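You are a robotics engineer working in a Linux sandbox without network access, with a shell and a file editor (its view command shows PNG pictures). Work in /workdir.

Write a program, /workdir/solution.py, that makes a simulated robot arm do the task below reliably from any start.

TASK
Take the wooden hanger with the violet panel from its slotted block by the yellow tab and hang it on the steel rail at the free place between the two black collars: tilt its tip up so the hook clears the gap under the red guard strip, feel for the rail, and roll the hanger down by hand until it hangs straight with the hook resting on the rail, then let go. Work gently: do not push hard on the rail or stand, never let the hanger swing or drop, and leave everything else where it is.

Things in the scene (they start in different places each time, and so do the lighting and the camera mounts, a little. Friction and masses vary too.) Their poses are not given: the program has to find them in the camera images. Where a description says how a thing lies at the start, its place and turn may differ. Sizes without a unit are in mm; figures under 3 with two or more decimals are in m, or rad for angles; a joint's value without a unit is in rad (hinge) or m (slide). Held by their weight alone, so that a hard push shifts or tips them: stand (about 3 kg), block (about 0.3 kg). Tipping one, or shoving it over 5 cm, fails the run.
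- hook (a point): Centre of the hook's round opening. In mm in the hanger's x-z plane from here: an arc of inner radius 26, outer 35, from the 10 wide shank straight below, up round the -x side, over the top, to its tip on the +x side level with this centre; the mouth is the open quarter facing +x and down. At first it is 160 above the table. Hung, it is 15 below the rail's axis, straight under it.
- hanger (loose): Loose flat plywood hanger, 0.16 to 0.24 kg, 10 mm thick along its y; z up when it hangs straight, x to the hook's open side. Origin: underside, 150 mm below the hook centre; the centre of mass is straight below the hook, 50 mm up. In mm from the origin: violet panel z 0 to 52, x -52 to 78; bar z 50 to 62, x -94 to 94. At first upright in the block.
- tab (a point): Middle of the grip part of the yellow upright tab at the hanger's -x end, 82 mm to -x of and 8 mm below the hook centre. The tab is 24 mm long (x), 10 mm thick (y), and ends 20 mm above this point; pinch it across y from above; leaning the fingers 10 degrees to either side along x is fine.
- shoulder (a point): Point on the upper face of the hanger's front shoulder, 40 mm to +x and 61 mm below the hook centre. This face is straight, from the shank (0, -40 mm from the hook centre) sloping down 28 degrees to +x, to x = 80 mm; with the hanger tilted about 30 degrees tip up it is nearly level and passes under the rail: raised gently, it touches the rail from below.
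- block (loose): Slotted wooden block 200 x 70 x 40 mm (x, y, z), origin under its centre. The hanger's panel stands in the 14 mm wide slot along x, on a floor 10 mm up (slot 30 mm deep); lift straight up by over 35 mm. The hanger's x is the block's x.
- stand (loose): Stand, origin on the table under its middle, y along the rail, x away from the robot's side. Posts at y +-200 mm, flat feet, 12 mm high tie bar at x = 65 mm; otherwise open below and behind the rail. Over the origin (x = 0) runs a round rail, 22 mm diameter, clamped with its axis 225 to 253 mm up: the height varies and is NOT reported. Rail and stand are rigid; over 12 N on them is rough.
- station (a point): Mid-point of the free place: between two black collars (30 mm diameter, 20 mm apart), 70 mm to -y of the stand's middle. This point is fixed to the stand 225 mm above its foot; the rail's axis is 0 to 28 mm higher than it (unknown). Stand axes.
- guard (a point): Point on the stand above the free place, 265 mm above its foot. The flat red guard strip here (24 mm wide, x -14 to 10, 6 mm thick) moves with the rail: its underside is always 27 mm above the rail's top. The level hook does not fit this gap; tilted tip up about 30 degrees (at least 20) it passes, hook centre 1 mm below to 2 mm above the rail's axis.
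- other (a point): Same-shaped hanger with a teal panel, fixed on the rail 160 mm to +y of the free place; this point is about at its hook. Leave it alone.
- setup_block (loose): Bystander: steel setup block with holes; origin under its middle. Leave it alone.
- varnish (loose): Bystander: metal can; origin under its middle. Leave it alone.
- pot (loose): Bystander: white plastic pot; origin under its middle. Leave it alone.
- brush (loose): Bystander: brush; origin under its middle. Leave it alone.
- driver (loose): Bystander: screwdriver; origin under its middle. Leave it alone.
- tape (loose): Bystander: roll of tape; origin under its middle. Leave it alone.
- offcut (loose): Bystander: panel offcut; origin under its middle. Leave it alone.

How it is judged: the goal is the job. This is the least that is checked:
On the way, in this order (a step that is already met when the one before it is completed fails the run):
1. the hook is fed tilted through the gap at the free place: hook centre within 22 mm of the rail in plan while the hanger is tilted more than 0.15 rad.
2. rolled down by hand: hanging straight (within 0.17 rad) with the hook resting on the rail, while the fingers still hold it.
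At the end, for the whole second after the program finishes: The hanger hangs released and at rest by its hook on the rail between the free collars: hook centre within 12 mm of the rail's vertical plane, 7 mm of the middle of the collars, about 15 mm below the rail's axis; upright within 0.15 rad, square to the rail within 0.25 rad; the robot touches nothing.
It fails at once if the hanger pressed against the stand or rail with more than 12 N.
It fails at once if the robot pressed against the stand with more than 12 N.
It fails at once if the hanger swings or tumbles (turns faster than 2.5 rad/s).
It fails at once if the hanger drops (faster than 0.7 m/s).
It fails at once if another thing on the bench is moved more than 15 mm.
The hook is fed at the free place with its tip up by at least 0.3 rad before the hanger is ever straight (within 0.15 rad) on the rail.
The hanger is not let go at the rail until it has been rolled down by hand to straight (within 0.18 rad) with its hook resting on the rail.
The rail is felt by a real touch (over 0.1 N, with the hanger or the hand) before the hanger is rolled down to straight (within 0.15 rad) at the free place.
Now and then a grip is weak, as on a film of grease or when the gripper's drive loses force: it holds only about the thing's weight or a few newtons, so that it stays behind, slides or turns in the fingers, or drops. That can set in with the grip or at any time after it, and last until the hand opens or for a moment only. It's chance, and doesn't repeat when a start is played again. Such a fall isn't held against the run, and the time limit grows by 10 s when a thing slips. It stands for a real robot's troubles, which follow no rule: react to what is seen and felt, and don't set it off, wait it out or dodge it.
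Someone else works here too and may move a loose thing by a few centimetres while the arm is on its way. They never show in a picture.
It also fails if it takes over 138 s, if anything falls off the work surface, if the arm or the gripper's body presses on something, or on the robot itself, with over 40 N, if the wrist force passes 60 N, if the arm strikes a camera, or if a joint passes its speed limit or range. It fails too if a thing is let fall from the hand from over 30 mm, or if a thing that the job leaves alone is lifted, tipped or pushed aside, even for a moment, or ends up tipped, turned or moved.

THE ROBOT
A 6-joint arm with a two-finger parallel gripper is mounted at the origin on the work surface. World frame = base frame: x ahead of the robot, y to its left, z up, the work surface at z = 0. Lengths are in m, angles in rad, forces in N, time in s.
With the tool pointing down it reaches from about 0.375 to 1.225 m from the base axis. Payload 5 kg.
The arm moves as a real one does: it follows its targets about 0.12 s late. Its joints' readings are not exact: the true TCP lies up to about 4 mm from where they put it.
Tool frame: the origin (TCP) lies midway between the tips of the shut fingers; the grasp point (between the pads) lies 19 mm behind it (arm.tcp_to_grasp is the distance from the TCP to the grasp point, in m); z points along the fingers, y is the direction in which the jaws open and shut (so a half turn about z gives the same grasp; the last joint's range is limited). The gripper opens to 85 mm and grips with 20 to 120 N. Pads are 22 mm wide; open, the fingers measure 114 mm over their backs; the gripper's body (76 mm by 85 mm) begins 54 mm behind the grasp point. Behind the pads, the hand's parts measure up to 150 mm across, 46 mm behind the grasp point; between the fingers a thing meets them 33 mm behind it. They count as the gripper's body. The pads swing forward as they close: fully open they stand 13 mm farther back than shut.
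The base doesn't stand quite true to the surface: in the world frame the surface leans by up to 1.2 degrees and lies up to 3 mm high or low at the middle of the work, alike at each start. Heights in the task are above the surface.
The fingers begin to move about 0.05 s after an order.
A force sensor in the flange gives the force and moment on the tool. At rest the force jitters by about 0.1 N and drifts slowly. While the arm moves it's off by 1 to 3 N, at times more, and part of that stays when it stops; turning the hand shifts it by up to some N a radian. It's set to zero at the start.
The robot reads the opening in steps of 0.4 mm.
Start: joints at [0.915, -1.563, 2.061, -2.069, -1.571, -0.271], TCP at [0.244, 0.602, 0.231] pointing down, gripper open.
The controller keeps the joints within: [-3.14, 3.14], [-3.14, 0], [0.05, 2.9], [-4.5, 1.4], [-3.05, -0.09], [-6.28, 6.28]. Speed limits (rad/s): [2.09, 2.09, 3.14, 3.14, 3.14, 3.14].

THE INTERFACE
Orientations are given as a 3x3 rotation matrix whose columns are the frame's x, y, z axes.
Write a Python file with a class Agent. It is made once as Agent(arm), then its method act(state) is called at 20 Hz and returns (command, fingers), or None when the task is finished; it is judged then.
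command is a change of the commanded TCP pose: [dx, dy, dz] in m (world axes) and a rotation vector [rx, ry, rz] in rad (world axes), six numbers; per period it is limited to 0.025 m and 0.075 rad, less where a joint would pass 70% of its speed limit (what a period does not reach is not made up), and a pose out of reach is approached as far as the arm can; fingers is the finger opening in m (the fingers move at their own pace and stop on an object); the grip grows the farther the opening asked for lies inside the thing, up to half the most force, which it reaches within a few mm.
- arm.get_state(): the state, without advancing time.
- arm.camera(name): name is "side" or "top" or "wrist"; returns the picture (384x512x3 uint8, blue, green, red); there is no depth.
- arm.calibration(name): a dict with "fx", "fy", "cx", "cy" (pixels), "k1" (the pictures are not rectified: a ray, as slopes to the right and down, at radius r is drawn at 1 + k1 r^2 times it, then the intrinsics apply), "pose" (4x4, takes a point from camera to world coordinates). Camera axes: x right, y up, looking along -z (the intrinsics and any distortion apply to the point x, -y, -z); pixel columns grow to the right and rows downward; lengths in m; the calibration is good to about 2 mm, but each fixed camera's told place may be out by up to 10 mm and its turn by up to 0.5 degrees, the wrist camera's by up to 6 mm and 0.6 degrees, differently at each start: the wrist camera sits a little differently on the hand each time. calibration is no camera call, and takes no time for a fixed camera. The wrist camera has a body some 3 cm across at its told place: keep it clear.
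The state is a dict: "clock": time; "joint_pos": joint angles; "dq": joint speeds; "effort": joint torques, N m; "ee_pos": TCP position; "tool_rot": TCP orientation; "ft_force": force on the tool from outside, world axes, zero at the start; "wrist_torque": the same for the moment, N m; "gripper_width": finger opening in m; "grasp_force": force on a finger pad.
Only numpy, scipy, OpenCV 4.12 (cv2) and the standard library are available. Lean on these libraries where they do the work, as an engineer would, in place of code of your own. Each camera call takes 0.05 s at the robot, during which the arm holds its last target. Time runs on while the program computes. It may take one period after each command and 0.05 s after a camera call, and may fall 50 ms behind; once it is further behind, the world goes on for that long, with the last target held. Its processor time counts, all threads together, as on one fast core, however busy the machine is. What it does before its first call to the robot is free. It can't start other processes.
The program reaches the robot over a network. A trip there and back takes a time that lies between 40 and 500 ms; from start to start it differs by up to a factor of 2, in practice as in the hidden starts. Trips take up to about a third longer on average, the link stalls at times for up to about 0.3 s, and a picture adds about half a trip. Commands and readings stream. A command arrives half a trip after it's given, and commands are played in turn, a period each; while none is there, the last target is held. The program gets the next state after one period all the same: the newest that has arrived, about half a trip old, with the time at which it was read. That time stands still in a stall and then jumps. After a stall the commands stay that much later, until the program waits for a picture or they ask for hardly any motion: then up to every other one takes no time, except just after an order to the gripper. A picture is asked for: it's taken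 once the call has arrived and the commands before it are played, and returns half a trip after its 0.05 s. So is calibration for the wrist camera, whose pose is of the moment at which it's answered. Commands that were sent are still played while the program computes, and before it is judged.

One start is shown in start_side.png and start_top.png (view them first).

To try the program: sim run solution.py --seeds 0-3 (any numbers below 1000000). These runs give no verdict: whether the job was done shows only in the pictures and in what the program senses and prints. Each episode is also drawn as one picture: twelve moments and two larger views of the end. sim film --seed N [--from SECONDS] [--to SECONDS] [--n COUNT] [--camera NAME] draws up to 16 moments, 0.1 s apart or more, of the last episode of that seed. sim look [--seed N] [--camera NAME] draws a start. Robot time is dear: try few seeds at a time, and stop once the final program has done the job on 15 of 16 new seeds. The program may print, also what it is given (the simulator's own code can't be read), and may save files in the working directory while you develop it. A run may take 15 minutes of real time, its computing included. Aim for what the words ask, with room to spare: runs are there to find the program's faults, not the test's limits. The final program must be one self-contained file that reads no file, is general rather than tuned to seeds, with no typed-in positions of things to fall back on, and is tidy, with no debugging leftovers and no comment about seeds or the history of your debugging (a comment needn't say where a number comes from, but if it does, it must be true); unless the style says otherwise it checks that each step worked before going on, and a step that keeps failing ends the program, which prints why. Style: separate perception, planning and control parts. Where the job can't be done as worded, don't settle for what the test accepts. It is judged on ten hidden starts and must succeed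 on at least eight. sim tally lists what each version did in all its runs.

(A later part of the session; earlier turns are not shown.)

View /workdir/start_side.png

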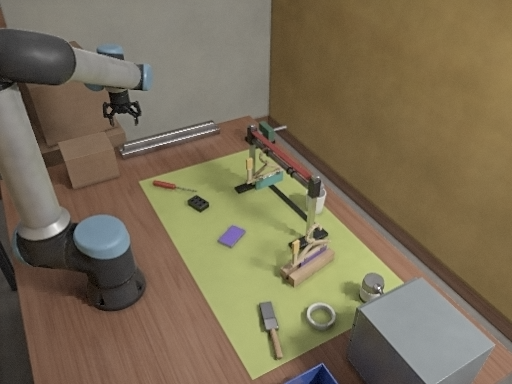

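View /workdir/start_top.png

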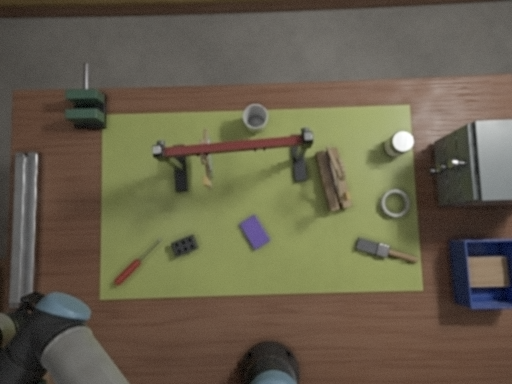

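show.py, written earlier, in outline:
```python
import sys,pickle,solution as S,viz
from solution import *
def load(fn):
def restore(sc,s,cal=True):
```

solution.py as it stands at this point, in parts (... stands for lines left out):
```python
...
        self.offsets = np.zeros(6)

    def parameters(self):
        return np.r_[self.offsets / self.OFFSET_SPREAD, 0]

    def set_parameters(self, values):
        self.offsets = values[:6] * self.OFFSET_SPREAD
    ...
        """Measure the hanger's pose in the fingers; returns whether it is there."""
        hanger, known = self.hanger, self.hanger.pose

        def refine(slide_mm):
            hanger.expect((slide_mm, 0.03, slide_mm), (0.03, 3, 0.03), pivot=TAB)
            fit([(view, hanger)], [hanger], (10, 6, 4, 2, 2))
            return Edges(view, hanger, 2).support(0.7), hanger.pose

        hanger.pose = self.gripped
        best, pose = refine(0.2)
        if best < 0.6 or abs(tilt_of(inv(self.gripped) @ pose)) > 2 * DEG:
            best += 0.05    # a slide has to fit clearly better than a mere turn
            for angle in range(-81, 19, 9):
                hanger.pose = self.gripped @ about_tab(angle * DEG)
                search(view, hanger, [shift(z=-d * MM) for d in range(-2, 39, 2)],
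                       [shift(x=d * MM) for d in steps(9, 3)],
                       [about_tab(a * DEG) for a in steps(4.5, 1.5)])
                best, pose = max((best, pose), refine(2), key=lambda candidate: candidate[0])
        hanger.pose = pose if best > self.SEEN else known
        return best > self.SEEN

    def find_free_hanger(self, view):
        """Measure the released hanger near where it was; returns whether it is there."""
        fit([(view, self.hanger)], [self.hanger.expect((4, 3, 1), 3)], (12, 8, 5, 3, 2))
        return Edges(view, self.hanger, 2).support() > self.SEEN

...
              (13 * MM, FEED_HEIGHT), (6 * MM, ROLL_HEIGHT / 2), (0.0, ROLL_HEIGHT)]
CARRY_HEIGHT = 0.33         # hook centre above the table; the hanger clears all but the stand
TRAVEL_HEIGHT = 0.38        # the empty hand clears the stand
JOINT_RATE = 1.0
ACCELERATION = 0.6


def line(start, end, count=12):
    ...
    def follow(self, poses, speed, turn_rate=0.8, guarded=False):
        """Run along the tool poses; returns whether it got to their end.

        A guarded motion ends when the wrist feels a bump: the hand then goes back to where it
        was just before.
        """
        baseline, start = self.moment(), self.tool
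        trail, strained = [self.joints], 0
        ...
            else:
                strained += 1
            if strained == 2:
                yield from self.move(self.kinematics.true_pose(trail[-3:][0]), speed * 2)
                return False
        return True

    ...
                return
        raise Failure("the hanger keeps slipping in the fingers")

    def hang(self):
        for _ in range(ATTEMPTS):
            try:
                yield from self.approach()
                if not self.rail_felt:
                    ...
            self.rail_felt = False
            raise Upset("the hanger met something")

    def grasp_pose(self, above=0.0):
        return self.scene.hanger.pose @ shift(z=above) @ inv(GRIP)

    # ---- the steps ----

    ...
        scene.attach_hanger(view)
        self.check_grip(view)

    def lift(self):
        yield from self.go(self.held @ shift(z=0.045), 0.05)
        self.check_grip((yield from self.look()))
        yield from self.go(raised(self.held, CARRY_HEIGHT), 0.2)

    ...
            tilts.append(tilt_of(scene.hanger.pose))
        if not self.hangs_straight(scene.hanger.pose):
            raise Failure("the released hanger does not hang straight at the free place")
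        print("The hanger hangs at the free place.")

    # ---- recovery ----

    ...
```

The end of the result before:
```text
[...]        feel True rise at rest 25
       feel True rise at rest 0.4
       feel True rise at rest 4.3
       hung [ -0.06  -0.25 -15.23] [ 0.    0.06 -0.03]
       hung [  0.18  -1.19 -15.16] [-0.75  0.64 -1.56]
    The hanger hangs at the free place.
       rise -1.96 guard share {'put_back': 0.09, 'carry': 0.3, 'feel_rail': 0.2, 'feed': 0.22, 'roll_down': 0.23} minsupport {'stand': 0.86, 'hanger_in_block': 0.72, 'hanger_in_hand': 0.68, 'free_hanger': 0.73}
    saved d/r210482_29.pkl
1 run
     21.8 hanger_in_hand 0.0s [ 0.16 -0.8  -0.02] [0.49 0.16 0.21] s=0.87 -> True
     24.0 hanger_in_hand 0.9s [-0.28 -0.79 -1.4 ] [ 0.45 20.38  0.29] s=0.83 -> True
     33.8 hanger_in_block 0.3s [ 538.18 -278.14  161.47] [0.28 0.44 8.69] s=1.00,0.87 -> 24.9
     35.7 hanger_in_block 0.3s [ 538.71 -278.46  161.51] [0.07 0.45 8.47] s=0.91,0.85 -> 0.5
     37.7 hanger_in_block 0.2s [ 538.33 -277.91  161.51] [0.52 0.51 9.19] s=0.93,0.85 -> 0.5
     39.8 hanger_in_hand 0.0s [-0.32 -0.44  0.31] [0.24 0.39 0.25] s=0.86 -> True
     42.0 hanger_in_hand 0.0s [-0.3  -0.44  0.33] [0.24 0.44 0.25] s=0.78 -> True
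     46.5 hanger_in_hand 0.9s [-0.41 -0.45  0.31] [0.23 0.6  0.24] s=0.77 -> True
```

```bash
cd /workdir; cat > t10.py <<'E'
from show import *
np.set_printoptions(precision=2,suppress=True,linewidth=200)
for fn in 'd/r208038_33.pkl d/r209350_62.pkl d/r210482_29.pkl d/r203877_47.pkl d/r197289_88.pkl'.split():
    L,sc=load(fn);out=[];prev=None
    for e in L['ev']:
        if e[0]!='find_hanger_in_hand': continue
        if prev is None or any(x[0]=='find_hanger_in_block' and prev<x[1]<e[1] for x in L['ev']): g=e[3]['hanger']
        prev=e[1];restore(sc,e[3]);v=sc.view(*L['views'][e[2]][:3]);h=sc.hanger;h.pose=g
        h.expect((.2,.03,.2),(.03,3,.03),pivot=TAB);fit([(v,h)],[h],(10,6,4,2,2))
        out.append(f"{e[1]:.0f}:{Edges(v,h,2).support(.7):.2f}/{Edges(v,h,3).support(1.5):.2f}/{tilt_of(inv(g)@h.pose)/DEG:.1f}[{tilt_of(inv(g)@e[4]['hanger'])/DEG:.0f}]")
    print(fn,' '.join(out))
L,sc=load('d/r208038_33.pkl');ims=[]
for e in [e for e in L['ev'] if e[0]=='find_hanger_in_hand'][-4:]:
    restore(sc,e[4]);ims.append(viz.draw(S,sc.view(*L['views'][e[2]][:3]),[sc.hanger],k=2)[:,250:750])
cv2.imwrite('m.png',np.hstack(ims))
L,sc=load('d/r209350_62.pkl');cv2.imwrite('m2.png',plot(L,34,66))
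E
OMP_NUM_THREADS=1 python3 t10.py
```

View /workdir/m.png

View /workdir/m2.png

```text
d/r208038_33.pkl 21:0.78/0.96/-0.3[-0] 23:0.73/0.94/-0.3[-0] 28:0.74/0.93/-0.5[-0] 32:0.72/0.91/-0.4[-0] 35:0.76/0.92/-0.5[-1] 37:0.72/0.89/-0.5[-0] 44:0.75/0.93/-0.5[-0] 46:0.78/0.92/-0.5[-1] 48:0.73/0.97/-0.5[-1] 53:0.52/0.87/-7.8[18] 63:0.61/0.85/-9.4[-9] 80:0.40/0.79/-8.9[-6]
d/r209350_62.pkl 21:0.79/0.96/-0.2[-0] 23:0.75/0.97/-0.1[-0] 28:0.81/0.98/0.1[0] 32:0.81/0.98/-0.3[-0] 35:0.75/0.94/-0.1[-0] 37:0.11/0.16/-1.4[-52] 44:0.15/0.30/-10.6[-51] 48:0.11/0.15/-0.9[-52] 71:0.78/0.99/-0.3[-0] 73:0.77/0.98/-0.2[-0] 78:0.81/0.97/-0.1[-0] 82:0.80/1.00/-0.5[-0] 84:0.76/0.94/-0.3[-0] 87:0.77/0.93/-0.3[-0] 94:0.76/0.94/-0.3[-0] 96:0.80/0.98/-0.4[-0] 98:0.76/0.96/-0.4[-0] 100:0.70/0.98/-0.4[-0] 102:0.75/0.96/-0.4[-0] 104:0.75/0.96/-0.3[-0] 105:0.71/0.97/-0.3[-0] 108:0.77/0.99/-0.3[-0] 110:0.79/0.99/-0.3[-0] 117:0.77/1.00/0.0[0]
d/r210482_29.pkl 22:0.72/0.96/-0.1[-0] 24:0.37/0.59/-11.2[-20] 40:0.73/0.92/-0.1[-0] 42:0.65/0.88/-0.2[-0] 46:0.60/0.92/-0.4[-0] 51:0.61/0.88/-0.4[-0] 54:0.58/0.87/-0.4[-1] 57:0.52/0.84/-0.4[-1] 64:0.57/0.87/-0.4[-1] 67:0.56/0.90/-0.6[-1] 70:0.60/0.89/-0.5[-1] 72:0.58/0.88/-0.4[-1] 75:0.58/0.90/-0.4[-1] 78:0.59/0.88/-0.4[-0] 80:0.66/0.87/-0.3[-0] 83:0.75/0.84/-0.3[-0] 86:0.73/0.83/-0.3[-0] 92:0.69/0.82/-0.2[-0]
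d/r203877_47.pkl 22:0.64/0.86/-0.7[-1] 24:0.73/0.89/-0.4[-0] 29:0.19/0.26/-3.7[-42] 34:0.19/0.28/-9.2[-43] 38:0.10/0.18/-3.5[-42] 63:0.69/0.87/-0.3[-0] 65:0.74/0.89/-0.4[-0] 70:0.74/0.94/-0.7[-1] 74:0.78/0.94/-0.8[-1] 77:0.72/0.90/-0.6[-1] 79:0.72/0.87/-0.6[-1] 85:0.72/0.90/-0.6[-1] 88:0.77/0.90/-0.7[-1] 90:0.79/0.89/-0.7[-1] 92:0.75/0.92/-0.7[-1] 94:0.72/0.91/-0.8[-1] 96:0.67/0.88/-0.8[-1] 97:0.71/0.91/-0.8[-1] 100:0.77/0.92/-0.7[-1] 103:0.80/0.92/-0.7[-1] 109:0.78/0.92/-0.5[-0]
d/r197289_88.pkl 20:0.51/0.92/-1.5[0] 22:0.48/0.82/-5.1[-2] 26:0.57/0.88/-5.8[-2] 30:0.53/0.88/-5.7[-4] 33:0.42/0.87/-5.8[-3] 35:0.41/0.88/-5.8[-3] 38:0.43/0.87/-5.8[-3] 48:0.42/0.88/-5.8[-3] 50:0.41/0.87/-5.8[-3] 53:0.42/0.87/-5.8[-3] 63:0.42/0.89/-5.8[-3]
```

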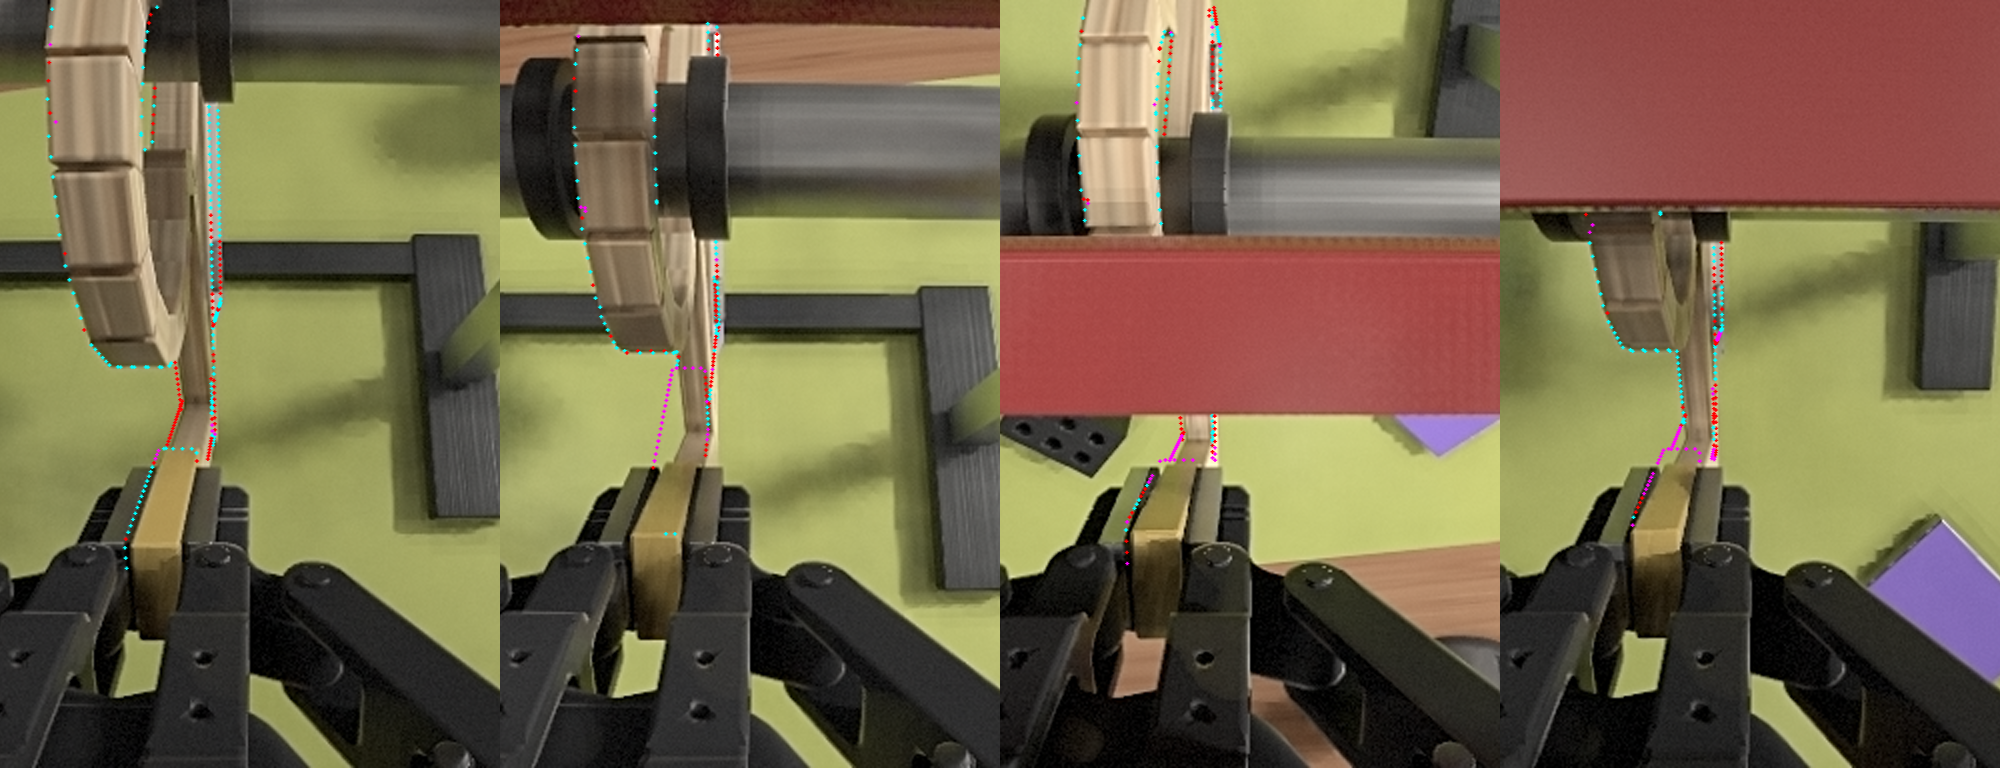

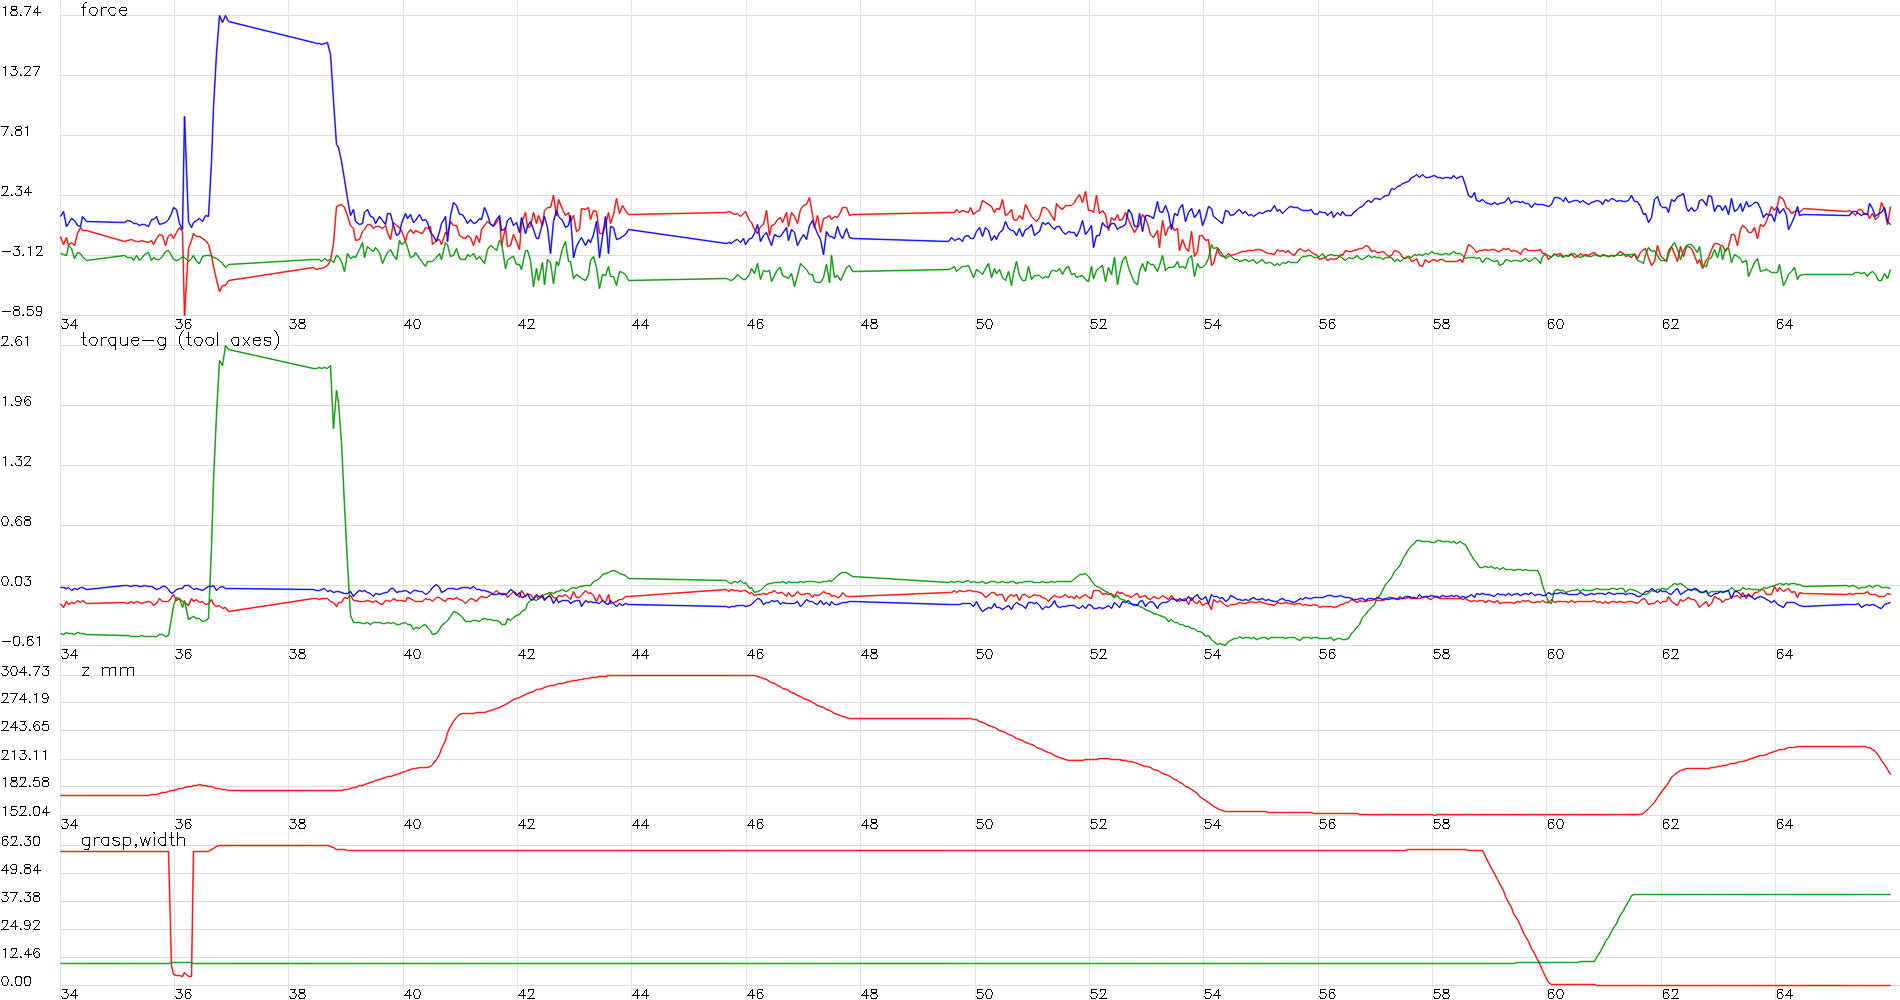

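```bash
cd /workdir; python3 - <<'E'
s=open('solution.py').read()
def rep(a,b):
    global s
    assert s.count(a)==1,(s.count(a),a); s=s.replace(a,b)
def cut(a,b,new):
    global s
    i=s.index(a);j=s.index(b,i) if b else len(s); s=s[:i]+new+s[j:]
cut("        def refine(slide_mm)","    def find_free",'''        def refine(slide_mm):
            hanger.expect((slide_mm, 0.03, slide_mm), (0.03, 3, 0.03), pivot=TAB)
            fit([(view, hanger)], [hanger], (10, 6, 4, 2, 2))
            # The round hook fits at any turn, so prefer a short slide and a turn with gravity.
            slip = inv(self.gripped @ TAB) @ hanger.pose @ TAB
            doubt = 4 * np.linalg.norm(slip[:3, 3]) + 0.3 * max(tilt_of(slip), 0)
            return Edges(view, hanger, 3).support(1.5) - doubt, hanger.pose

        hanger.pose = self.gripped
        best, pose = refine(0.2)
        if best < 0.75 or abs(tilt_of(inv(self.gripped) @ pose)) > 2 * DEG:
            for angle in range(-81, 19, 9):
                hanger.pose = self.gripped @ about_tab(angle * DEG)
                search(view, hanger, [shift(z=-d * MM) for d in range(-2, 39, 2)],
                       [shift(x=d * MM) for d in steps(9, 3)],
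                       [about_tab(a * DEG) for a in steps(4.5, 1.5)])
                best, pose = max((best, pose), refine(2), key=lambda candidate: candidate[0])
        hanger.pose = pose if best > self.SEEN else known
        return best > self.SEEN

''')
rep('''        A guarded motion ends when the wrist feels a bump: the hand then goes back to where it
        was just before.
''','''        A guarded motion ends when the wrist feels a bump. If the hand is left pressing, it goes
        back to where it was just before.
''')
rep('''                yield from self.move(self.kinematics.true_pose(trail[-3:][0]), speed * 2)
''','''                yield from self.hold(0.6)
                if np.linalg.norm(self.moment() - baseline) > 2 * BUMP_MOMENT:
                    yield from self.move(self.kinematics.true_pose(trail[-3:][0]), speed * 2)
''')
rep('''        print("The hanger hangs at the free place.")
''','''        pose = inv(self.stand) @ scene.hanger.pose
        print("The hanger hangs at the free place: hook centre at", np.round(pose[:3, 3] / MM, 1),
              f"mm from the rail's axis, tilted {tilt_of(pose) / DEG:.1f} degrees.")
''')
rep("        return np.r_[self.offsets / self.OFFSET_SPREAD, 0]\n","        \"\"\"The offsets in units of their spread, padded to as many values as a Body has.\"\"\"\n        return np.r_[self.offsets / self.OFFSET_SPREAD, 0]\n")
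rep("JOINT_RATE = 1.0\nACCELERATION = 0.6\n","JOINT_RATE = 1.0            # rad/s\nACCELERATION = 0.6          # m/s^2, round the bends of a path\n")
rep("    def grasp_pose(self, above=0.0):\n","    def grasp_pose(self, above=0.0):\n        \"\"\"Tool pose at or above the tab of the standing hanger.\"\"\"\n")
rep("    def hang(self):\n","    def hang(self):\n        \"\"\"From in front of the rail to resting on it, starting over if something changes.\"\"\"\n")
rep("    def lift(self):\n","    def lift(self):\n        \"\"\"Draw the hanger straight out of the slot and see that it has come along.\"\"\"\n")
open('solution.py','w').write(s)
E
cat > t11.py <<'E'
from show import *
for fn in 'd/r208038_33.pkl d/r209350_62.pkl d/r210482_29.pkl d/r203877_47.pkl'.split():
    L,sc=load(fn);out=[];prev=None
    for e in L['ev']:
        if e[0]!='find_hanger_in_hand': continue
        if prev is None or any(x[0]=='find_hanger_in_block' and prev<x[1]<e[1] for x in L['ev']): g=e[3]['hanger']
        prev=e[1];restore(sc,e[3]);v=sc.view(*L['views'][e[2]][:3]);sc.gripped=g
        ok=sc.find_hanger_in_hand(v);T=inv(g@TAB)@sc.hanger.pose@TAB
        if abs(tilt_of(T))>DEG or not ok: out.append(f"{e[1]:.0f}:{ok},{tilt_of(T)/DEG:.1f}deg,{T[0,3]*1e3:.0f},{T[2,3]*1e3:.0f}")
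    print(fn,' '.join(out))
E
OMP_NUM_THREADS=1 python3 t11.py; awk 'length>100{print FILENAME": "FNR}' solution.py; python3 -m pyflakes solution.py 2>/dev/null; sed -n '1,/^# Planning/p' solution.py
```

```text
d/r208038_33.pkl 53:True,-8.5deg,-1,0 63:True,-9.4deg,-0,-0 80:True,-9.7deg,-2,-2
d/r209350_62.pkl 37:True,-51.7deg,-10,-2 44:True,-51.3deg,-11,-3 48:True,-54.4deg,-7,-0
d/r210482_29.pkl 24:True,-17.4deg,-2,-5
d/r203877_47.pkl 29:True,-46.8deg,-3,-1 34:True,-43.4deg,-8,-7 38:True,-46.5deg,-3,-2
solution.py: 751
"""Take the hanger from its block and hang it on the rail between the free collars.

The file has four parts: geometry and shape models, perception (fitting the models to pictures),
planning (hand poses and paths) and control (streaming the paths, feeling, checking each step).
"""
from dataclasses import dataclass, field

import cv2
import numpy as np
from scipy.interpolate import CubicSpline
from scipy.optimize import least_squares
from scipy.spatial.transform import Rotation

MM = 1e-3
DEG = np.pi / 180
PERIOD = 0.05


class Failure(Exception):
    """The job cannot go on."""


# ======================================================================================
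# Geometry and shape models
# ======================================================================================

def frame(position=(0, 0, 0), rotvec=(0, 0, 0)):
    pose = np.eye(4)
    pose[:3, :3] = Rotation.from_rotvec(rotvec).as_matrix()
    pose[:3, 3] = position
    return pose


def shift(x=0.0, y=0.0, z=0.0):
    return frame((x, y, z))


def turn(yaw):
    return frame(rotvec=(0, 0, yaw))


def tip_up(angle):
    """Rotation about y that raises the +x side."""
    return frame(rotvec=(0, -angle, 0))


def apply(pose, points):
    return points @ pose[:3, :3].T + pose[:3, 3]


def rotvec_of(pose):
    return Rotation.from_matrix(pose[:3, :3]).as_rotvec()


def yaw_of(pose):
    return np.arctan2(-pose[0, 1], pose[1, 1])


def tilt_of(pose):
    """How far the frame's +x side is raised."""
    return np.arctan2(pose[2, 0], pose[2, 2])


def unit(vectors):
    return vectors / np.linalg.norm(vectors, axis=-1, keepdims=True)


inv = np.linalg.inv


class Kinematics:
    """The arm's Denavit-Hartenberg model, with the joint readings' offsets as fitted unknowns."""
    D = np.array([0.181, 0, 0, 0.174, 0.120, 0.290])
    A = np.array([0, -0.613, -0.571, 0, 0, 0])
    TWIST = np.array([90, 0, 0, 90, -90, 0]) * DEG
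    BASE, FLANGE = turn(np.pi), turn(-np.pi / 2)
    LOW = np.array([-3.14, -3.14, 0.05, -4.5, -3.05, -6.28])
    HIGH = np.array([3.14, 0, 2.9, 1.4, -0.09, 6.28])
    OFFSET_SPREAD = 0.003

    def __init__(self):
        self.offsets = np.zeros(6)

    def parameters(self):
        """The offsets in units of their spread, padded to as many values as a Body has."""
        return np.r_[self.offsets / self.OFFSET_SPREAD, 0]

    def set_parameters(self, values):
        self.offsets = values[:6] * self.OFFSET_SPREAD

    def link(self, i, angle):
        c, s, ct, st = np.cos(angle), np.sin(angle), np.cos(self.TWIST[i]), np.sin(self.TWIST[i])
        return np.array([[c, -s * ct, s * st, self.A[i] * c], [s, c * ct, -c * st, self.A[i] * s],
                         [0, st, ct, self.D[i]], [0, 0, 0, 1]])

    def read_pose(self, joints):
        """The tool pose that the robot reports at these joint readings."""
        pose = self.BASE
        for i, angle in enumerate(joints):
            pose = pose @ self.link(i, angle)
        return pose @ self.FLANGE

    def true_pose(self, joints):
        return self.read_pose(joints + self.offsets)

    def joints(self, tool):
        """Joint readings, elbow up and wrist down, that put the tool at a pose; None if none do."""
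        pose = self.BASE.T @ tool @ self.FLANGE.T
        wrist = pose[:3, 3] - self.D[5] * pose[:3, 2]
        if np.hypot(*wrist[:2]) <= self.D[3]:
            return None
        q = np.zeros(6)
        q[0] = np.arctan2(-wrist[1], -wrist[0]) - np.arcsin(self.D[3] / np.hypot(*wrist[:2]))
        axis = np.array([np.sin(q[0]), -np.cos(q[0]), 0]) @ pose[:3, :3]
        q[4], q[5] = -np.arccos(axis[2]), np.arctan2(axis[1], -axis[0])
        planar = inv(self.link(0, q[0])) @ pose @ inv(self.link(4, q[4]) @ self.link(5, q[5]))
        (x, y), (upper, fore) = -planar[:2, 3], -self.A[1:3]
        bend = (x * x + y * y - upper ** 2 - fore ** 2) / (2 * upper * fore)
        if abs(bend) >= 1:
            return None
        q[2] = np.arccos(bend)
        q[1] = np.arctan2(y, x) - np.arctan2(fore * np.sin(q[2]), upper + fore * bend)
        q[3] = (np.arctan2(planar[1, 0], planar[0, 0]) - q[1] - q[2] + 4.6) % (2 * np.pi) - 4.6
        q -= self.offsets
        return q if np.all((q > self.LOW) & (q < self.HIGH)) else None


WOOD, YELLOW, VIOLET, RED, BLACK, STEEL, UNSEEN = range(7)


@dataclass
class Prism:
    """Convex x-z outline, counter-clockwise, drawn out along y. Sizes in mm."""
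    outline: np.ndarray
    span: tuple
    paint: int
    on_table: bool = False  # z counts from the table, which lies Body.height below the origin


def box(xs, ys, zs, paint, on_table=False):
    outline = [(xs[0], zs[0]), (xs[1], zs[0]), (xs[1], zs[1]), (xs[0], zs[1])]
    return Prism(np.array(outline, float), ys, paint, on_table)


def strut(start, end, width, ys, paint):
    start, end = np.array(start, float), np.array(end, float)
    side = unit(end - start)[::-1] * (-width / 2, width / 2)
    return Prism(np.array([start - side, end - side, end + side, start + side]), ys, paint)


def rod(radius, ys, paint):
    angles = np.arange(24) * 15 * DEG
    return Prism(radius * np.c_[np.cos(angles), np.sin(angles)], ys, paint)


class Shape:
    """A union of prisms, with its face planes and with points sampled along its edges."""

    def __init__(self, prisms, spacing):
        self.paint = np.array([p.paint for p in prisms])
        planes, edges = [], []
        for prism in prisms:
            corners = np.insert(prism.outline, 1, 0, axis=1) * MM
            along = np.roll(corners, -1, axis=0) - corners
            normals = unit(np.c_[along[:, 2], along[:, 1], -along[:, 0]])
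            low, high = (np.array([0, y * MM, 0]) for y in prism.span)
            cap = np.array([0.0, 1.0, 0.0])
            faces = [*zip(normals, corners), (-cap, low), (cap, high)]
            planes.append([(*n, n @ p, prism.on_table) for n, p in faces])
            if prism.paint == UNSEEN:
                continue
            for i, corner in enumerate(corners):
                for start, step, other in ((corner + low, high - low, normals[i - 1]),
                                           (corner + low, along[i], -cap),
                                           (corner + high, along[i], cap)):
                    count = max(1, round(np.linalg.norm(step) / spacing))
                    edges += [(*(start + step * (k + 0.5) / count), *step / count, *normals[i],
                               *other, prism.paint, prism.on_table) for k in range(count)]
        self.first_plane = np.cumsum([0] + [len(p) for p in planes[:-1]])
        self.planes = np.concatenate(planes)
        edges = np.array(edges)
        self.points, self.strides, self.normals_a, self.normals_b = np.split(edges[:, :12], 4, 1)
        self.edge_paint = edges[:, 12].astype(int)
        self.on_table = edges[:, 13]

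    def first_hit(self, eye, rays, height):
        """Distance to, and paint of, the first prism on each unit ray from the eye."""
        normals = self.planes[:, :3]
        room = self.planes[:, 3] - height * self.planes[:, 4] * normals[:, 2] - normals @ eye
        rate = rays @ normals.T + 1e-12
        reach = room / rate
        enter = np.maximum.reduceat(np.where(rate < 0, reach, -np.inf), self.first_plane, axis=1)
        leave = np.minimum.reduceat(np.where(rate > 0, reach, np.inf), self.first_plane, axis=1)
        distance = np.where((enter < leave) & (enter > 0), enter, np.inf)
        return distance.min(axis=1), self.paint[distance.argmin(axis=1)]


def hanger_shape():
    """Origin at the hook centre."""
    ply = (-5, 5)
    angles = np.linspace(0, 270, 11) * DEG
    ring = 31.4 * np.c_[np.cos(angles), np.sin(angles)]
    parts = [strut(a, b, 9, ply, WOOD) for a, b in zip(ring, ring[1:])]
    parts += [box((-5, 5), ply, (-48, -26), WOOD),
              strut((-2.3, -44.4), (80, -88.2), 10, ply, WOOD),
              strut((2.3, -44.4), (-80, -88.2), 10, ply, WOOD),
              box((-94, 94), ply, (-101, -88), WOOD),
              box((-89, -75), ply, (-88, -33), WOOD),
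              box((-94, -70), ply, (-33, 12), YELLOW),
              box((-52, 78), ply, (-150, -101), VIOLET)]
    return Shape(parts, 2.5 * MM)


def block_shape():
    """Origin under the centre."""
    return Shape([box((-100, 100), (-35, -7), (0, 40), WOOD),
                  box((-100, 100), (7, 35), (0, 40), WOOD),
                  box((-100, 100), (-7, 7), (0, 10), WOOD)], 8 * MM)


def stand_shape():
    """Origin on the rail's axis, midway between the free collars."""
    parts = [rod(11, (-114, 254), STEEL),
             rod(15, (-16, -10), BLACK),
             rod(15, (10, 16), BLACK),
             box((-14, 10), (-114, 254), (39, 44), RED),
             box((55, 75), (-110, 250), (0, 12), BLACK, True),
             box((-100, 100), (150, 170), (-170, 30), UNSEEN)]
    for y in (-130, 270):
        parts += [box((-16, 16), (y - 16, y + 16), (-18, 50), BLACK),
                  box((-10, 10), (y - 10, y + 10), (12, 320), UNSEEN, True),
                  box((-80, 80), (y - 20, y + 20), (0, 12), BLACK, True)]
    return Shape(parts, 5 * MM)


def hand_shape(opening):
    """The finger pads in the tool frame, and the linkage as something that hides things."""
    half = opening / MM / 2 + 0.5
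    tip = -13 * (half / 43) ** 2
    parts = [box((-20, 20), (-half - 35, half + 35), (-110, tip - 58), UNSEEN)]
    for side in (-1, 1):
        parts += [box((-18, 18), sorted((side * (half + 3), side * (half + 35))),
                      (tip - 58, tip - 36), UNSEEN),
                  box((-11, 11), sorted((side * half, side * (half + 7))), (tip - 37, tip), BLACK),
                  box((-8, 8), sorted((side * (half + 7), side * (half + 18))),
                      (tip - 37, tip - 4), UNSEEN)]
    return Shape(parts, 1.5 * MM)


HANGER, BLOCK, STAND = hanger_shape(), block_shape(), stand_shape()
RAIL_RADIUS = 11 * MM
RAIL_HEIGHTS = (0.225, 0.253)
SHOULDER_DROP, SHOULDER_SLOPE = 40 * MM, 28 * DEG
TAB = shift(-82 * MM, 0, -8 * MM)           # in the hanger's frame
IN_SLOT = shift(z=160 * MM)                 # the hanger in the block's frame
HAND_DOWN = frame(rotvec=(np.pi, 0, 0))     # fingers down, wrist camera on the +x side
PANEL_CORNERS = (shift(-52 * MM, 0, -150 * MM), shift(78 * MM, 0, -150 * MM))
SLOT_FLOOR = 10 * MM
GRIP = shift(z=-19 * MM) @ HAND_DOWN @ inv(TAB)     # the held hanger in the tool frame


# ======================================================================================
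# Perception
# ======================================================================================

def likeness(bgr):
    """How well colours match each paint, from 0 to 1, along a new last axis."""
    blue, green, red = np.moveaxis(np.asarray(bgr, np.float32) + 4, -1, 0)
    warm = (red - green) / (red + green)
    sunny = (green - blue) / (green + blue)
    light = (red + green + blue) / 3

    def ramp(value, zero, one):
        return np.clip((value - zero) / (one - zero), 0, 1)

    timber = ramp(warm, -0.005, 0.035) * ramp(warm, 0.3, 0.2) * ramp(sunny, 0.02, 0.07)
    grey = ramp(sunny, 0.24, 0.12) * ramp(np.abs(warm), 0.14, 0.07)
    return np.stack([timber * ramp(light, 30, 55),
                     timber * ramp(sunny, 0.17, 0.27),
                     ramp(sunny, -0.08, -0.2),
                     ramp(warm, 0.12, 0.22),
                     np.maximum(ramp(light, 75, 45) * ramp(warm, 0.22, 0.12),
                                0.7 * grey * ramp(light, 150, 110)),
                     grey], axis=-1)


@dataclass
class Body:
    """A thing with a shape, its estimated pose, and what was believed before looking."""
    shape: Shape
    pose: np.ndarray
    in_hand: bool = False   # the pose is in the tool frame, otherwise in the world
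    height: float = 0.0     # of the origin above the table, for prisms that stand on it
    prior: tuple = None

    def expect(self, position_mm, angle_deg, height_mm=0.01, pivot=np.eye(4)):
        """Take the present estimate as the prior, with these spreads at a pivot in the body."""
        spread = np.r_[np.broadcast_to(position_mm, 3) * MM, np.broadcast_to(angle_deg, 3) * DEG,
                       height_mm * MM]
        self.prior = (self.pose @ pivot, inv(pivot), self.height, spread)
        return self

    def parameters(self):
        """The estimate as an offset from the prior, in units of the prior's spread."""
        anchor, origin, height, spread = self.prior
        offset = inv(anchor) @ self.pose @ inv(origin)
        return np.r_[offset[:3, 3], rotvec_of(offset), self.height - height] / spread

    def set_parameters(self, values):
        anchor, origin, height, spread = self.prior
        offset = values * spread
        self.pose = anchor @ frame(offset[:3], offset[3:6]) @ origin
        self.height = height + offset[6]

    def edge_points(self, index=slice(None)):
        return self.shape.points[index] - np.outer(self.shape.on_table[index], (0, 0, self.height))


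class Camera(Body):
    """A camera; its pose is fitted like that of any other body."""

    def __init__(self, calibration, tool=None):
        pose = np.array(calibration["pose"])
        super().__init__(None, pose if tool is None else inv(tool) @ pose, tool is not None)
        self.focal = np.array([calibration["fx"], calibration["fy"]])
        self.centre = np.array([calibration["cx"], calibration["cy"]])
        self.k1 = calibration["k1"]

    def project(self, points):
        """Pixels of points given in the camera's frame."""
        slopes = points[..., :2] * (1, -1) / np.maximum(-points[..., 2:], 1e-3)
        radius2 = np.minimum((slopes ** 2).sum(axis=-1, keepdims=True), 2.0)
        return self.centre + self.focal * slopes * (1 + self.k1 * radius2)


@dataclass
class View:
    """A picture, the arm's joint readings when it was taken, and the bodies that may show."""
    image: np.ndarray
    camera: Camera
    kinematics: Kinematics = None
    joints: np.ndarray = None
    bodies: list = field(default_factory=list)

    @property
    def tool(self):
        return self.kinematics.true_pose(self.joints)

    def to_camera(self, body):
        if body.in_hand == self.camera.in_hand:
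            return inv(self.camera.pose) @ body.pose
        return inv(self.camera.pose) @ (self.tool if body.in_hand else inv(self.tool)) @ body.pose

    def pixels(self, body, points):
        return self.camera.project(apply(self.to_camera(body), points))

    def contains(self, pixels, margin=3):
        return ((pixels > margin) & (pixels < np.array(self.image.shape[1::-1]) - margin)).all(-1)

    def outline(self, body):
        """The body's edge points that show against something of another paint.

        Returns their indices and pixels, the outward directions in the picture, and the length
< truncated lines 369-373 >
..., 3])
        grazing = (rays * shape.normals_a).sum(1) * (rays * shape.normals_b).sum(1) < 0
        index = np.flatnonzero(grazing & self.contains(self.pixels(body, points)))
        points, strides = points[index], shape.strides[index]
        outward = unit(np.cross(strides, rays[index]))
        outward *= np.sign((outward * (shape.normals_a + shape.normals_b)[index]).sum(1))[:, None]
        distance = np.linalg.norm(apply(to_camera, points), axis=1)
        beside = apply(to_camera, points + outward * distance[:, None] * 1.5 / self.camera.focal[0])
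        nearest, paint = np.full(len(index), np.inf), np.full(len(index), -1)
        for other in self.bodies:
            back = inv(self.to_camera(other))
            hit, hit_paint = other.shape.first_hit(back[:3, 3], unit(beside) @ back[:3, :3].T,
                                                   other.height)
            paint = np.where(hit < nearest, hit_paint, paint)
            nearest = np.minimum(hit, nearest)
        keep = ((nearest > distance + np.where(paint == UNSEEN, 40 * MM, -2 * MM))
                & (paint != shape.edge_paint[index]))
        pixels = self.pixels(body, points)
        along = self.pixels(body, points + strides) - pixels
        across = unit(along)[:, ::-1] * (1, -1)
        across *= np.sign((across * (self.camera.project(beside) - pixels)).sum(1))[:, None]
        return index[keep], pixels[keep], across[keep], np.linalg.norm(along[keep], axis=1)


class Edges:
    """Colour steps found in a picture within a search radius across a body's outline."""
    STEP = 0.5              # pixels between samples
    MODEL_ERROR = 0.4 * MM  # of the shapes; it matters for edges close to the camera

    def __init__(self, view, body, radius):
        self.view, self.body = view, body
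        self.index, pixels, self.across, length = view.outline(body)
        self.share = np.minimum(length / 3, 2)
        self.found, self.weight = pixels, np.zeros(len(pixels))
        depth = -apply(view.to_camera(body), body.edge_points(self.index))[:, 2]
        self.spread = np.hypot(1, self.MODEL_ERROR * view.camera.focal[0] / depth)
        if not len(pixels):
            return
        offsets = np.arange(-radius - 2, radius + 2.1, self.STEP)
        line = pixels[:, None] + offsets[:, None] * self.across[:, None]
        along = self.across[:, None, ::-1] * (1, -1)
        image = view.image.astype(np.float32)
        colour = np.mean([cv2.remap(image, (line + k * along).astype(np.float32), None,
                                    cv2.INTER_LINEAR, borderMode=cv2.BORDER_REPLICATE)
                          for k in (-1, 0, 1)], axis=0)
        rows = np.arange(len(pixels))
        match = likeness(colour)[rows, :, body.shape.edge_paint[self.index]]
        step = colour[:, 6:-2] - colour[:, 2:-6]
        grey = step.mean(axis=-1, keepdims=True)
        strength = np.sqrt(grey[..., 0] ** 2 + 4 * ((step - grey) ** 2).sum(axis=-1))
        quality = np.minimum(strength / 30, 1) * (0.1 + match[:, :-8]) * (1.1 - 0.9 * match[:, 8:])
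        offsets = offsets[4:-4]
        peak = (strength[:, 1:-1] >= strength[:, :-2]) & (strength[:, 1:-1] > strength[:, 2:])
        score = peak * (quality * strength ** 0.3 * np.exp(-(offsets / radius) ** 2))[:, 1:-1]
        best = score.argmax(axis=1) + 1
        before, top, after = (strength[rows, best + k] for k in (-1, 0, 1))
        fine = np.clip((after - before) / (2 * (2 * top - before - after) + 1e-6), -0.5, 0.5)
        self.found = pixels + (offsets[best] + fine * self.STEP)[:, None] * self.across
        self.weight = np.minimum(quality[rows, best], 1) * peak[rows, best - 1]

    def errors(self):
        pixels = self.view.pixels(self.body, self.body.edge_points(self.index))
        return ((pixels - self.found) * self.across).sum(axis=1) / self.spread

    def support(self, tolerance=1.0):
        """The share of the outline that lies on a colour step."""
        good = (np.abs(self.errors()) < tolerance) & (self.weight > 0.1)
        return self.share[good].sum() / max(self.share.sum(), 20)


def fit(pairs, free, radii=(8, 5, 3, 2)):
    """Move the free bodies until the outline of each (view, body) pair lies on colour steps."""
    def set_all(values):
        for body, part in zip(free, values.reshape(-1, 7)):
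            body.set_parameters(part)

    for radius in radii:
        edges = [Edges(view, body, radius) for view, body in pairs]
        weights = np.sqrt(np.concatenate([e.weight * e.share for e in edges]))
        scale = radius / 4

        start = np.concatenate([body.parameters() for body in free])

        def residuals(change):
            values = start + change
            set_all(values)
            errors = np.concatenate([e.errors() for e in edges])
            tamed = np.sign(errors) * scale * np.sqrt(np.log1p((errors / scale) ** 2))
            return np.r_[tamed * weights, values]

        set_all(start + least_squares(residuals, 0 * start, max_nfev=8, ftol=1e-3).x)


def search(view, body, *axes):
    """Move the body to the grid point at which the picture's colours suit its outline best.

    Each axis is a list of small poses; they are applied to the body one after the other.
    Returns the best score.
    """
    index, _, across, length = view.outline(body)
    if len(index) < 20:
        return 0.0
    marks = np.cumsum(np.minimum(length, 6))
    pick = np.searchsorted(marks, np.linspace(0, marks[-1], 150, endpoint=False))
    index, across = index[pick], across[pick]
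    moves = np.eye(4)[None]
    for axis in axes:
        moves = (moves[:, None] @ np.array(axis)).reshape(-1, 4, 4)
    poses = (view.to_camera(body) @ moves).astype(np.float32)
    points = body.edge_points(index).astype(np.float32)
    pixels = view.camera.project(points @ poses[:, :3, :3].swapaxes(1, 2) + poses[:, None, :3, 3])
    maps = cv2.GaussianBlur(likeness(view.image), (0, 0), 2.5)
    score = np.zeros(len(moves))
    for paint in np.unique(body.shape.edge_paint[index]):
        mine = body.shape.edge_paint[index] == paint
        inside, outside = (cv2.remap(maps[..., paint].copy(),
                                     (pixels[:, mine] + side * across[mine]).astype(np.float32),
                                     None, cv2.INTER_LINEAR, borderMode=cv2.BORDER_REPLICATE)
                           for side in (-3.5, 3.5))
        score += (inside - outside).sum(axis=1)
    body.pose = body.pose @ moves[score.argmax()]
    return score.max() / len(index)


def find_bar(view, paint, height, length, width):
    """Pose of the level rectangle of this paint and size; x along it, pointing ahead or left."""
    cell = 4 * MM
    xs, ys = np.meshgrid(np.arange(0.25, 1.0, cell), np.arange(-0.65, 0.65, cell))
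    plane = np.dstack([xs, ys, np.full_like(xs, height)])
    pixels = view.camera.project(apply(inv(view.camera.pose), plane)).astype(np.float32)
    plan = cv2.remap(likeness(view.image)[..., paint].copy(), pixels, None, cv2.INTER_LINEAR)
    half = int(length / 2 / cell) + 8
    dx, dy = np.meshgrid(*[np.arange(-half, half + 1) * cell] * 2)
    best = (-np.inf, None)
    for yaw in np.arange(-88, 92, 4) * DEG:
        beyond = np.maximum(np.abs(dx * np.cos(yaw) + dy * np.sin(yaw)) - length / 2,
                            np.abs(dy * np.cos(yaw) - dx * np.sin(yaw)) - width / 2)
        inside, rim = beyond <= 0, (beyond > 0) & (beyond < 20 * MM)
        response = cv2.filter2D(plan, -1, inside / inside.sum() - rim / rim.sum())
        if response.max() > best[0]:
            best = (response.max(), frame(plane.reshape(-1, 3)[response.argmax()], (0, 0, yaw)))
    if best[0] < 0.25:
        raise Failure("the top camera does not show both the stand and the block")
    return best[1]



def steps(reach, step):
    return np.arange(-reach, reach + step / 2, step)


def plan_grid(reach_mm, turn_deg):
    """Search axes for a thing that slides on the table."""
    return ([shift(x=d * MM) for d in steps(reach_mm, 5)],
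            [shift(y=d * MM) for d in steps(reach_mm, 5)],
            [turn(a * DEG) for a in steps(turn_deg, 3)])


def about_tab(angle):
    """Turning the hanger tip up about the tab, in the hanger's frame."""
    return TAB @ tip_up(angle) @ inv(TAB)


class Scene:
    """What is known of the stand, the block, the hanger and the wrist camera."""
    SEEN = 0.5  # least share of an outline that has to be found

    def __init__(self, kinematics, top_image, top_calibration, wrist_calibration, tool):
        self.kinematics = kinematics
        self.camera = Camera(wrist_calibration, tool).expect(4, 0.5)
        top = View(top_image, Camera(top_calibration))
        rail_height = sum(RAIL_HEIGHTS) / 2
        guard = find_bar(top, RED, rail_height + 44 * MM, 368 * MM, 24 * MM)
        guard = guard @ turn(-np.copysign(np.pi / 2, yaw_of(guard)))
        self.stand = Body(STAND, guard @ shift(2 * MM, -70 * MM, -44 * MM), height=rail_height)
        block = find_bar(top, WOOD, 40 * MM, 200 * MM, 74 * MM) @ shift(z=-40 * MM)
        self.block = Body(BLOCK, block)
        self.hanger = Body(HANGER, block @ IN_SLOT)
        self.gripped = None     # the hanger in the tool frame when the fingers closed
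        self.calibrated = False

    def view(self, image, joints, opening):
        hand = Body(hand_shape(opening), np.eye(4), in_hand=True)
        return View(image, self.camera, self.kinematics, joints,
                    [hand, self.stand, self.block, self.hanger])

    def find_fingers(self, views):
        """A first correction of the wrist camera's mount from where the open pads show."""
        fit([(view, view.bodies[0]) for view in views], [self.camera], (24, 16, 10, 6, 3))

    def find_stand(self, view):
        """Place the stand by this picture; returns how far the free place has shifted."""
        stand, before = self.stand, self.stand.pose
        found = []
        for grid in ((), plan_grid(50, 6)):
            stand.pose = before
            search(view, stand, *grid)
            if self.calibrated:
                stand.expect((8, 8, 0.05), (0.02, 0.02, 2))
            else:
                stand.expect(8, (0.7, 0.7, 2), 8)
            fit([(view, stand)], [stand], (12, 8, 5, 3, 2))
            found.append((Edges(view, stand, 2).support(), stand.pose, stand.height))
        _, stand.pose, stand.height = max(found, key=lambda candidate: candidate[0])
        if Edges(view, stand, 5).support(2.5) < self.SEEN:
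            raise Failure("the wrist camera does not find the stand")
        return np.linalg.norm((stand.pose - before)[:3, 3])

    def find_block(self, view):
        search(view, self.block, *plan_grid(50, 15))
        height, lean = (0.3, 0.1) if self.calibrated else (4, 0.7)
        fit([(view, self.block)], [self.block.expect((8, 8, height), (lean, lean, 3))],
            (12, 8, 5, 3, 2))
        if Edges(view, self.block, 2).support() < self.SEEN:
            raise Failure("the wrist camera does not find the block")

    def find_hanger_in_block(self, view):
        """Place the block and the hanger in it; returns how far the tab has shifted."""
        block, hanger = self.block, self.hanger
        before, seat = hanger.pose @ TAB, inv(block.pose) @ hanger.pose
        self.find_block(view)
        hanger.pose = block.pose @ seat
        search(view, hanger, [shift(x=d * MM) for d in steps(40, 2)])
        height, lean = (0.3, 0.1) if self.calibrated else (4, 0.7)
        hanger.expect((4, 2, height), (1, lean, 0.7))
        fit([(view, block), (view, hanger)], [block, hanger], (8, 5, 3, 2))
        if Edges(view, hanger, 2).support() < self.SEEN:
            raise Failure("the hanger is neither in the fingers nor standing in its block")
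        return np.linalg.norm((hanger.pose @ TAB - before)[:3, 3])

    def calibrate(self, views):
        """Fit the camera mount, the joint offsets and all bodies to several pictures at once."""
        bodies = [self.stand.expect(8, (0.7, 0.7, 2), 8), self.block.expect(8, (0.7, 0.7, 2)),
                  self.hanger.expect(8, (0.7, 0.7, 2))]
        pairs = [(view, body) for view in views for body in view.bodies]
        pairs = [pair for pair in pairs if Edges(*pair, 6).support(5) > self.SEEN]
        fit(pairs, bodies + [self.camera, self.kinematics], (7, 4, 2.5, 2))
        self.calibrated = True

    def attach_hanger(self, view):
        """The closing pads have squared the hanger to the fingers: see exactly in which plane."""
        hanger = self.hanger
        held = inv(GRIP) @ inv(view.tool) @ hanger.pose
        hanger.pose = GRIP @ shift(held[0, 3], 0, held[2, 3]) @ tip_up(tilt_of(held))
        hanger.in_hand = True
        fit([(view, hanger)], [hanger.expect((1, 1, 0.15), (0.6, 0.3, 0.6))], (10, 6, 3, 2))
        self.gripped = hanger.pose

    def detach_hanger(self, tool):
        self.hanger.pose, self.hanger.in_hand = tool @ self.hanger.pose, False

    def reseat_hanger(self):
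        """Expect the hanger to have settled upright in the slot, below where it was."""
        along = (inv(self.block.pose) @ self.hanger.pose)[0, 3]
        self.hanger.pose = self.block.pose @ shift(np.clip(along, -0.04, 0.04)) @ IN_SLOT

    def find_hanger_in_hand(self, view):
        """Measure the hanger's pose in the fingers; returns whether it is there."""
        hanger, known = self.hanger, self.hanger.pose

        def refine(slide_mm):
            hanger.expect((slide_mm, 0.03, slide_mm), (0.03, 3, 0.03), pivot=TAB)
            fit([(view, hanger)], [hanger], (10, 6, 4, 2, 2))
            # The round hook fits at any turn, so prefer a short slide and a turn with gravity.
            slip = inv(self.gripped @ TAB) @ hanger.pose @ TAB
            doubt = 4 * np.linalg.norm(slip[:3, 3]) + 0.3 * max(tilt_of(slip), 0)
            return Edges(view, hanger, 3).support(1.5) - doubt, hanger.pose

        hanger.pose = self.gripped
        best, pose = refine(0.2)
        if best < 0.75 or abs(tilt_of(inv(self.gripped) @ pose)) > 2 * DEG:
            for angle in range(-81, 19, 9):
                hanger.pose = self.gripped @ about_tab(angle * DEG)
                search(view, hanger, [shift(z=-d * MM) for d in range(-2, 39, 2)],
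                       [shift(x=d * MM) for d in steps(9, 3)],
                       [about_tab(a * DEG) for a in steps(4.5, 1.5)])
                best, pose = max((best, pose), refine(2), key=lambda candidate: candidate[0])
        hanger.pose = pose if best > self.SEEN else known
        return best > self.SEEN

    def find_free_hanger(self, view):
        """Measure the released hanger near where it was; returns whether it is there."""
        fit([(view, self.hanger)], [self.hanger.expect((4, 3, 1), 3)], (12, 8, 5, 3, 2))
        return Edges(view, self.hanger, 2).support() > self.SEEN


# ======================================================================================
# Planning
```

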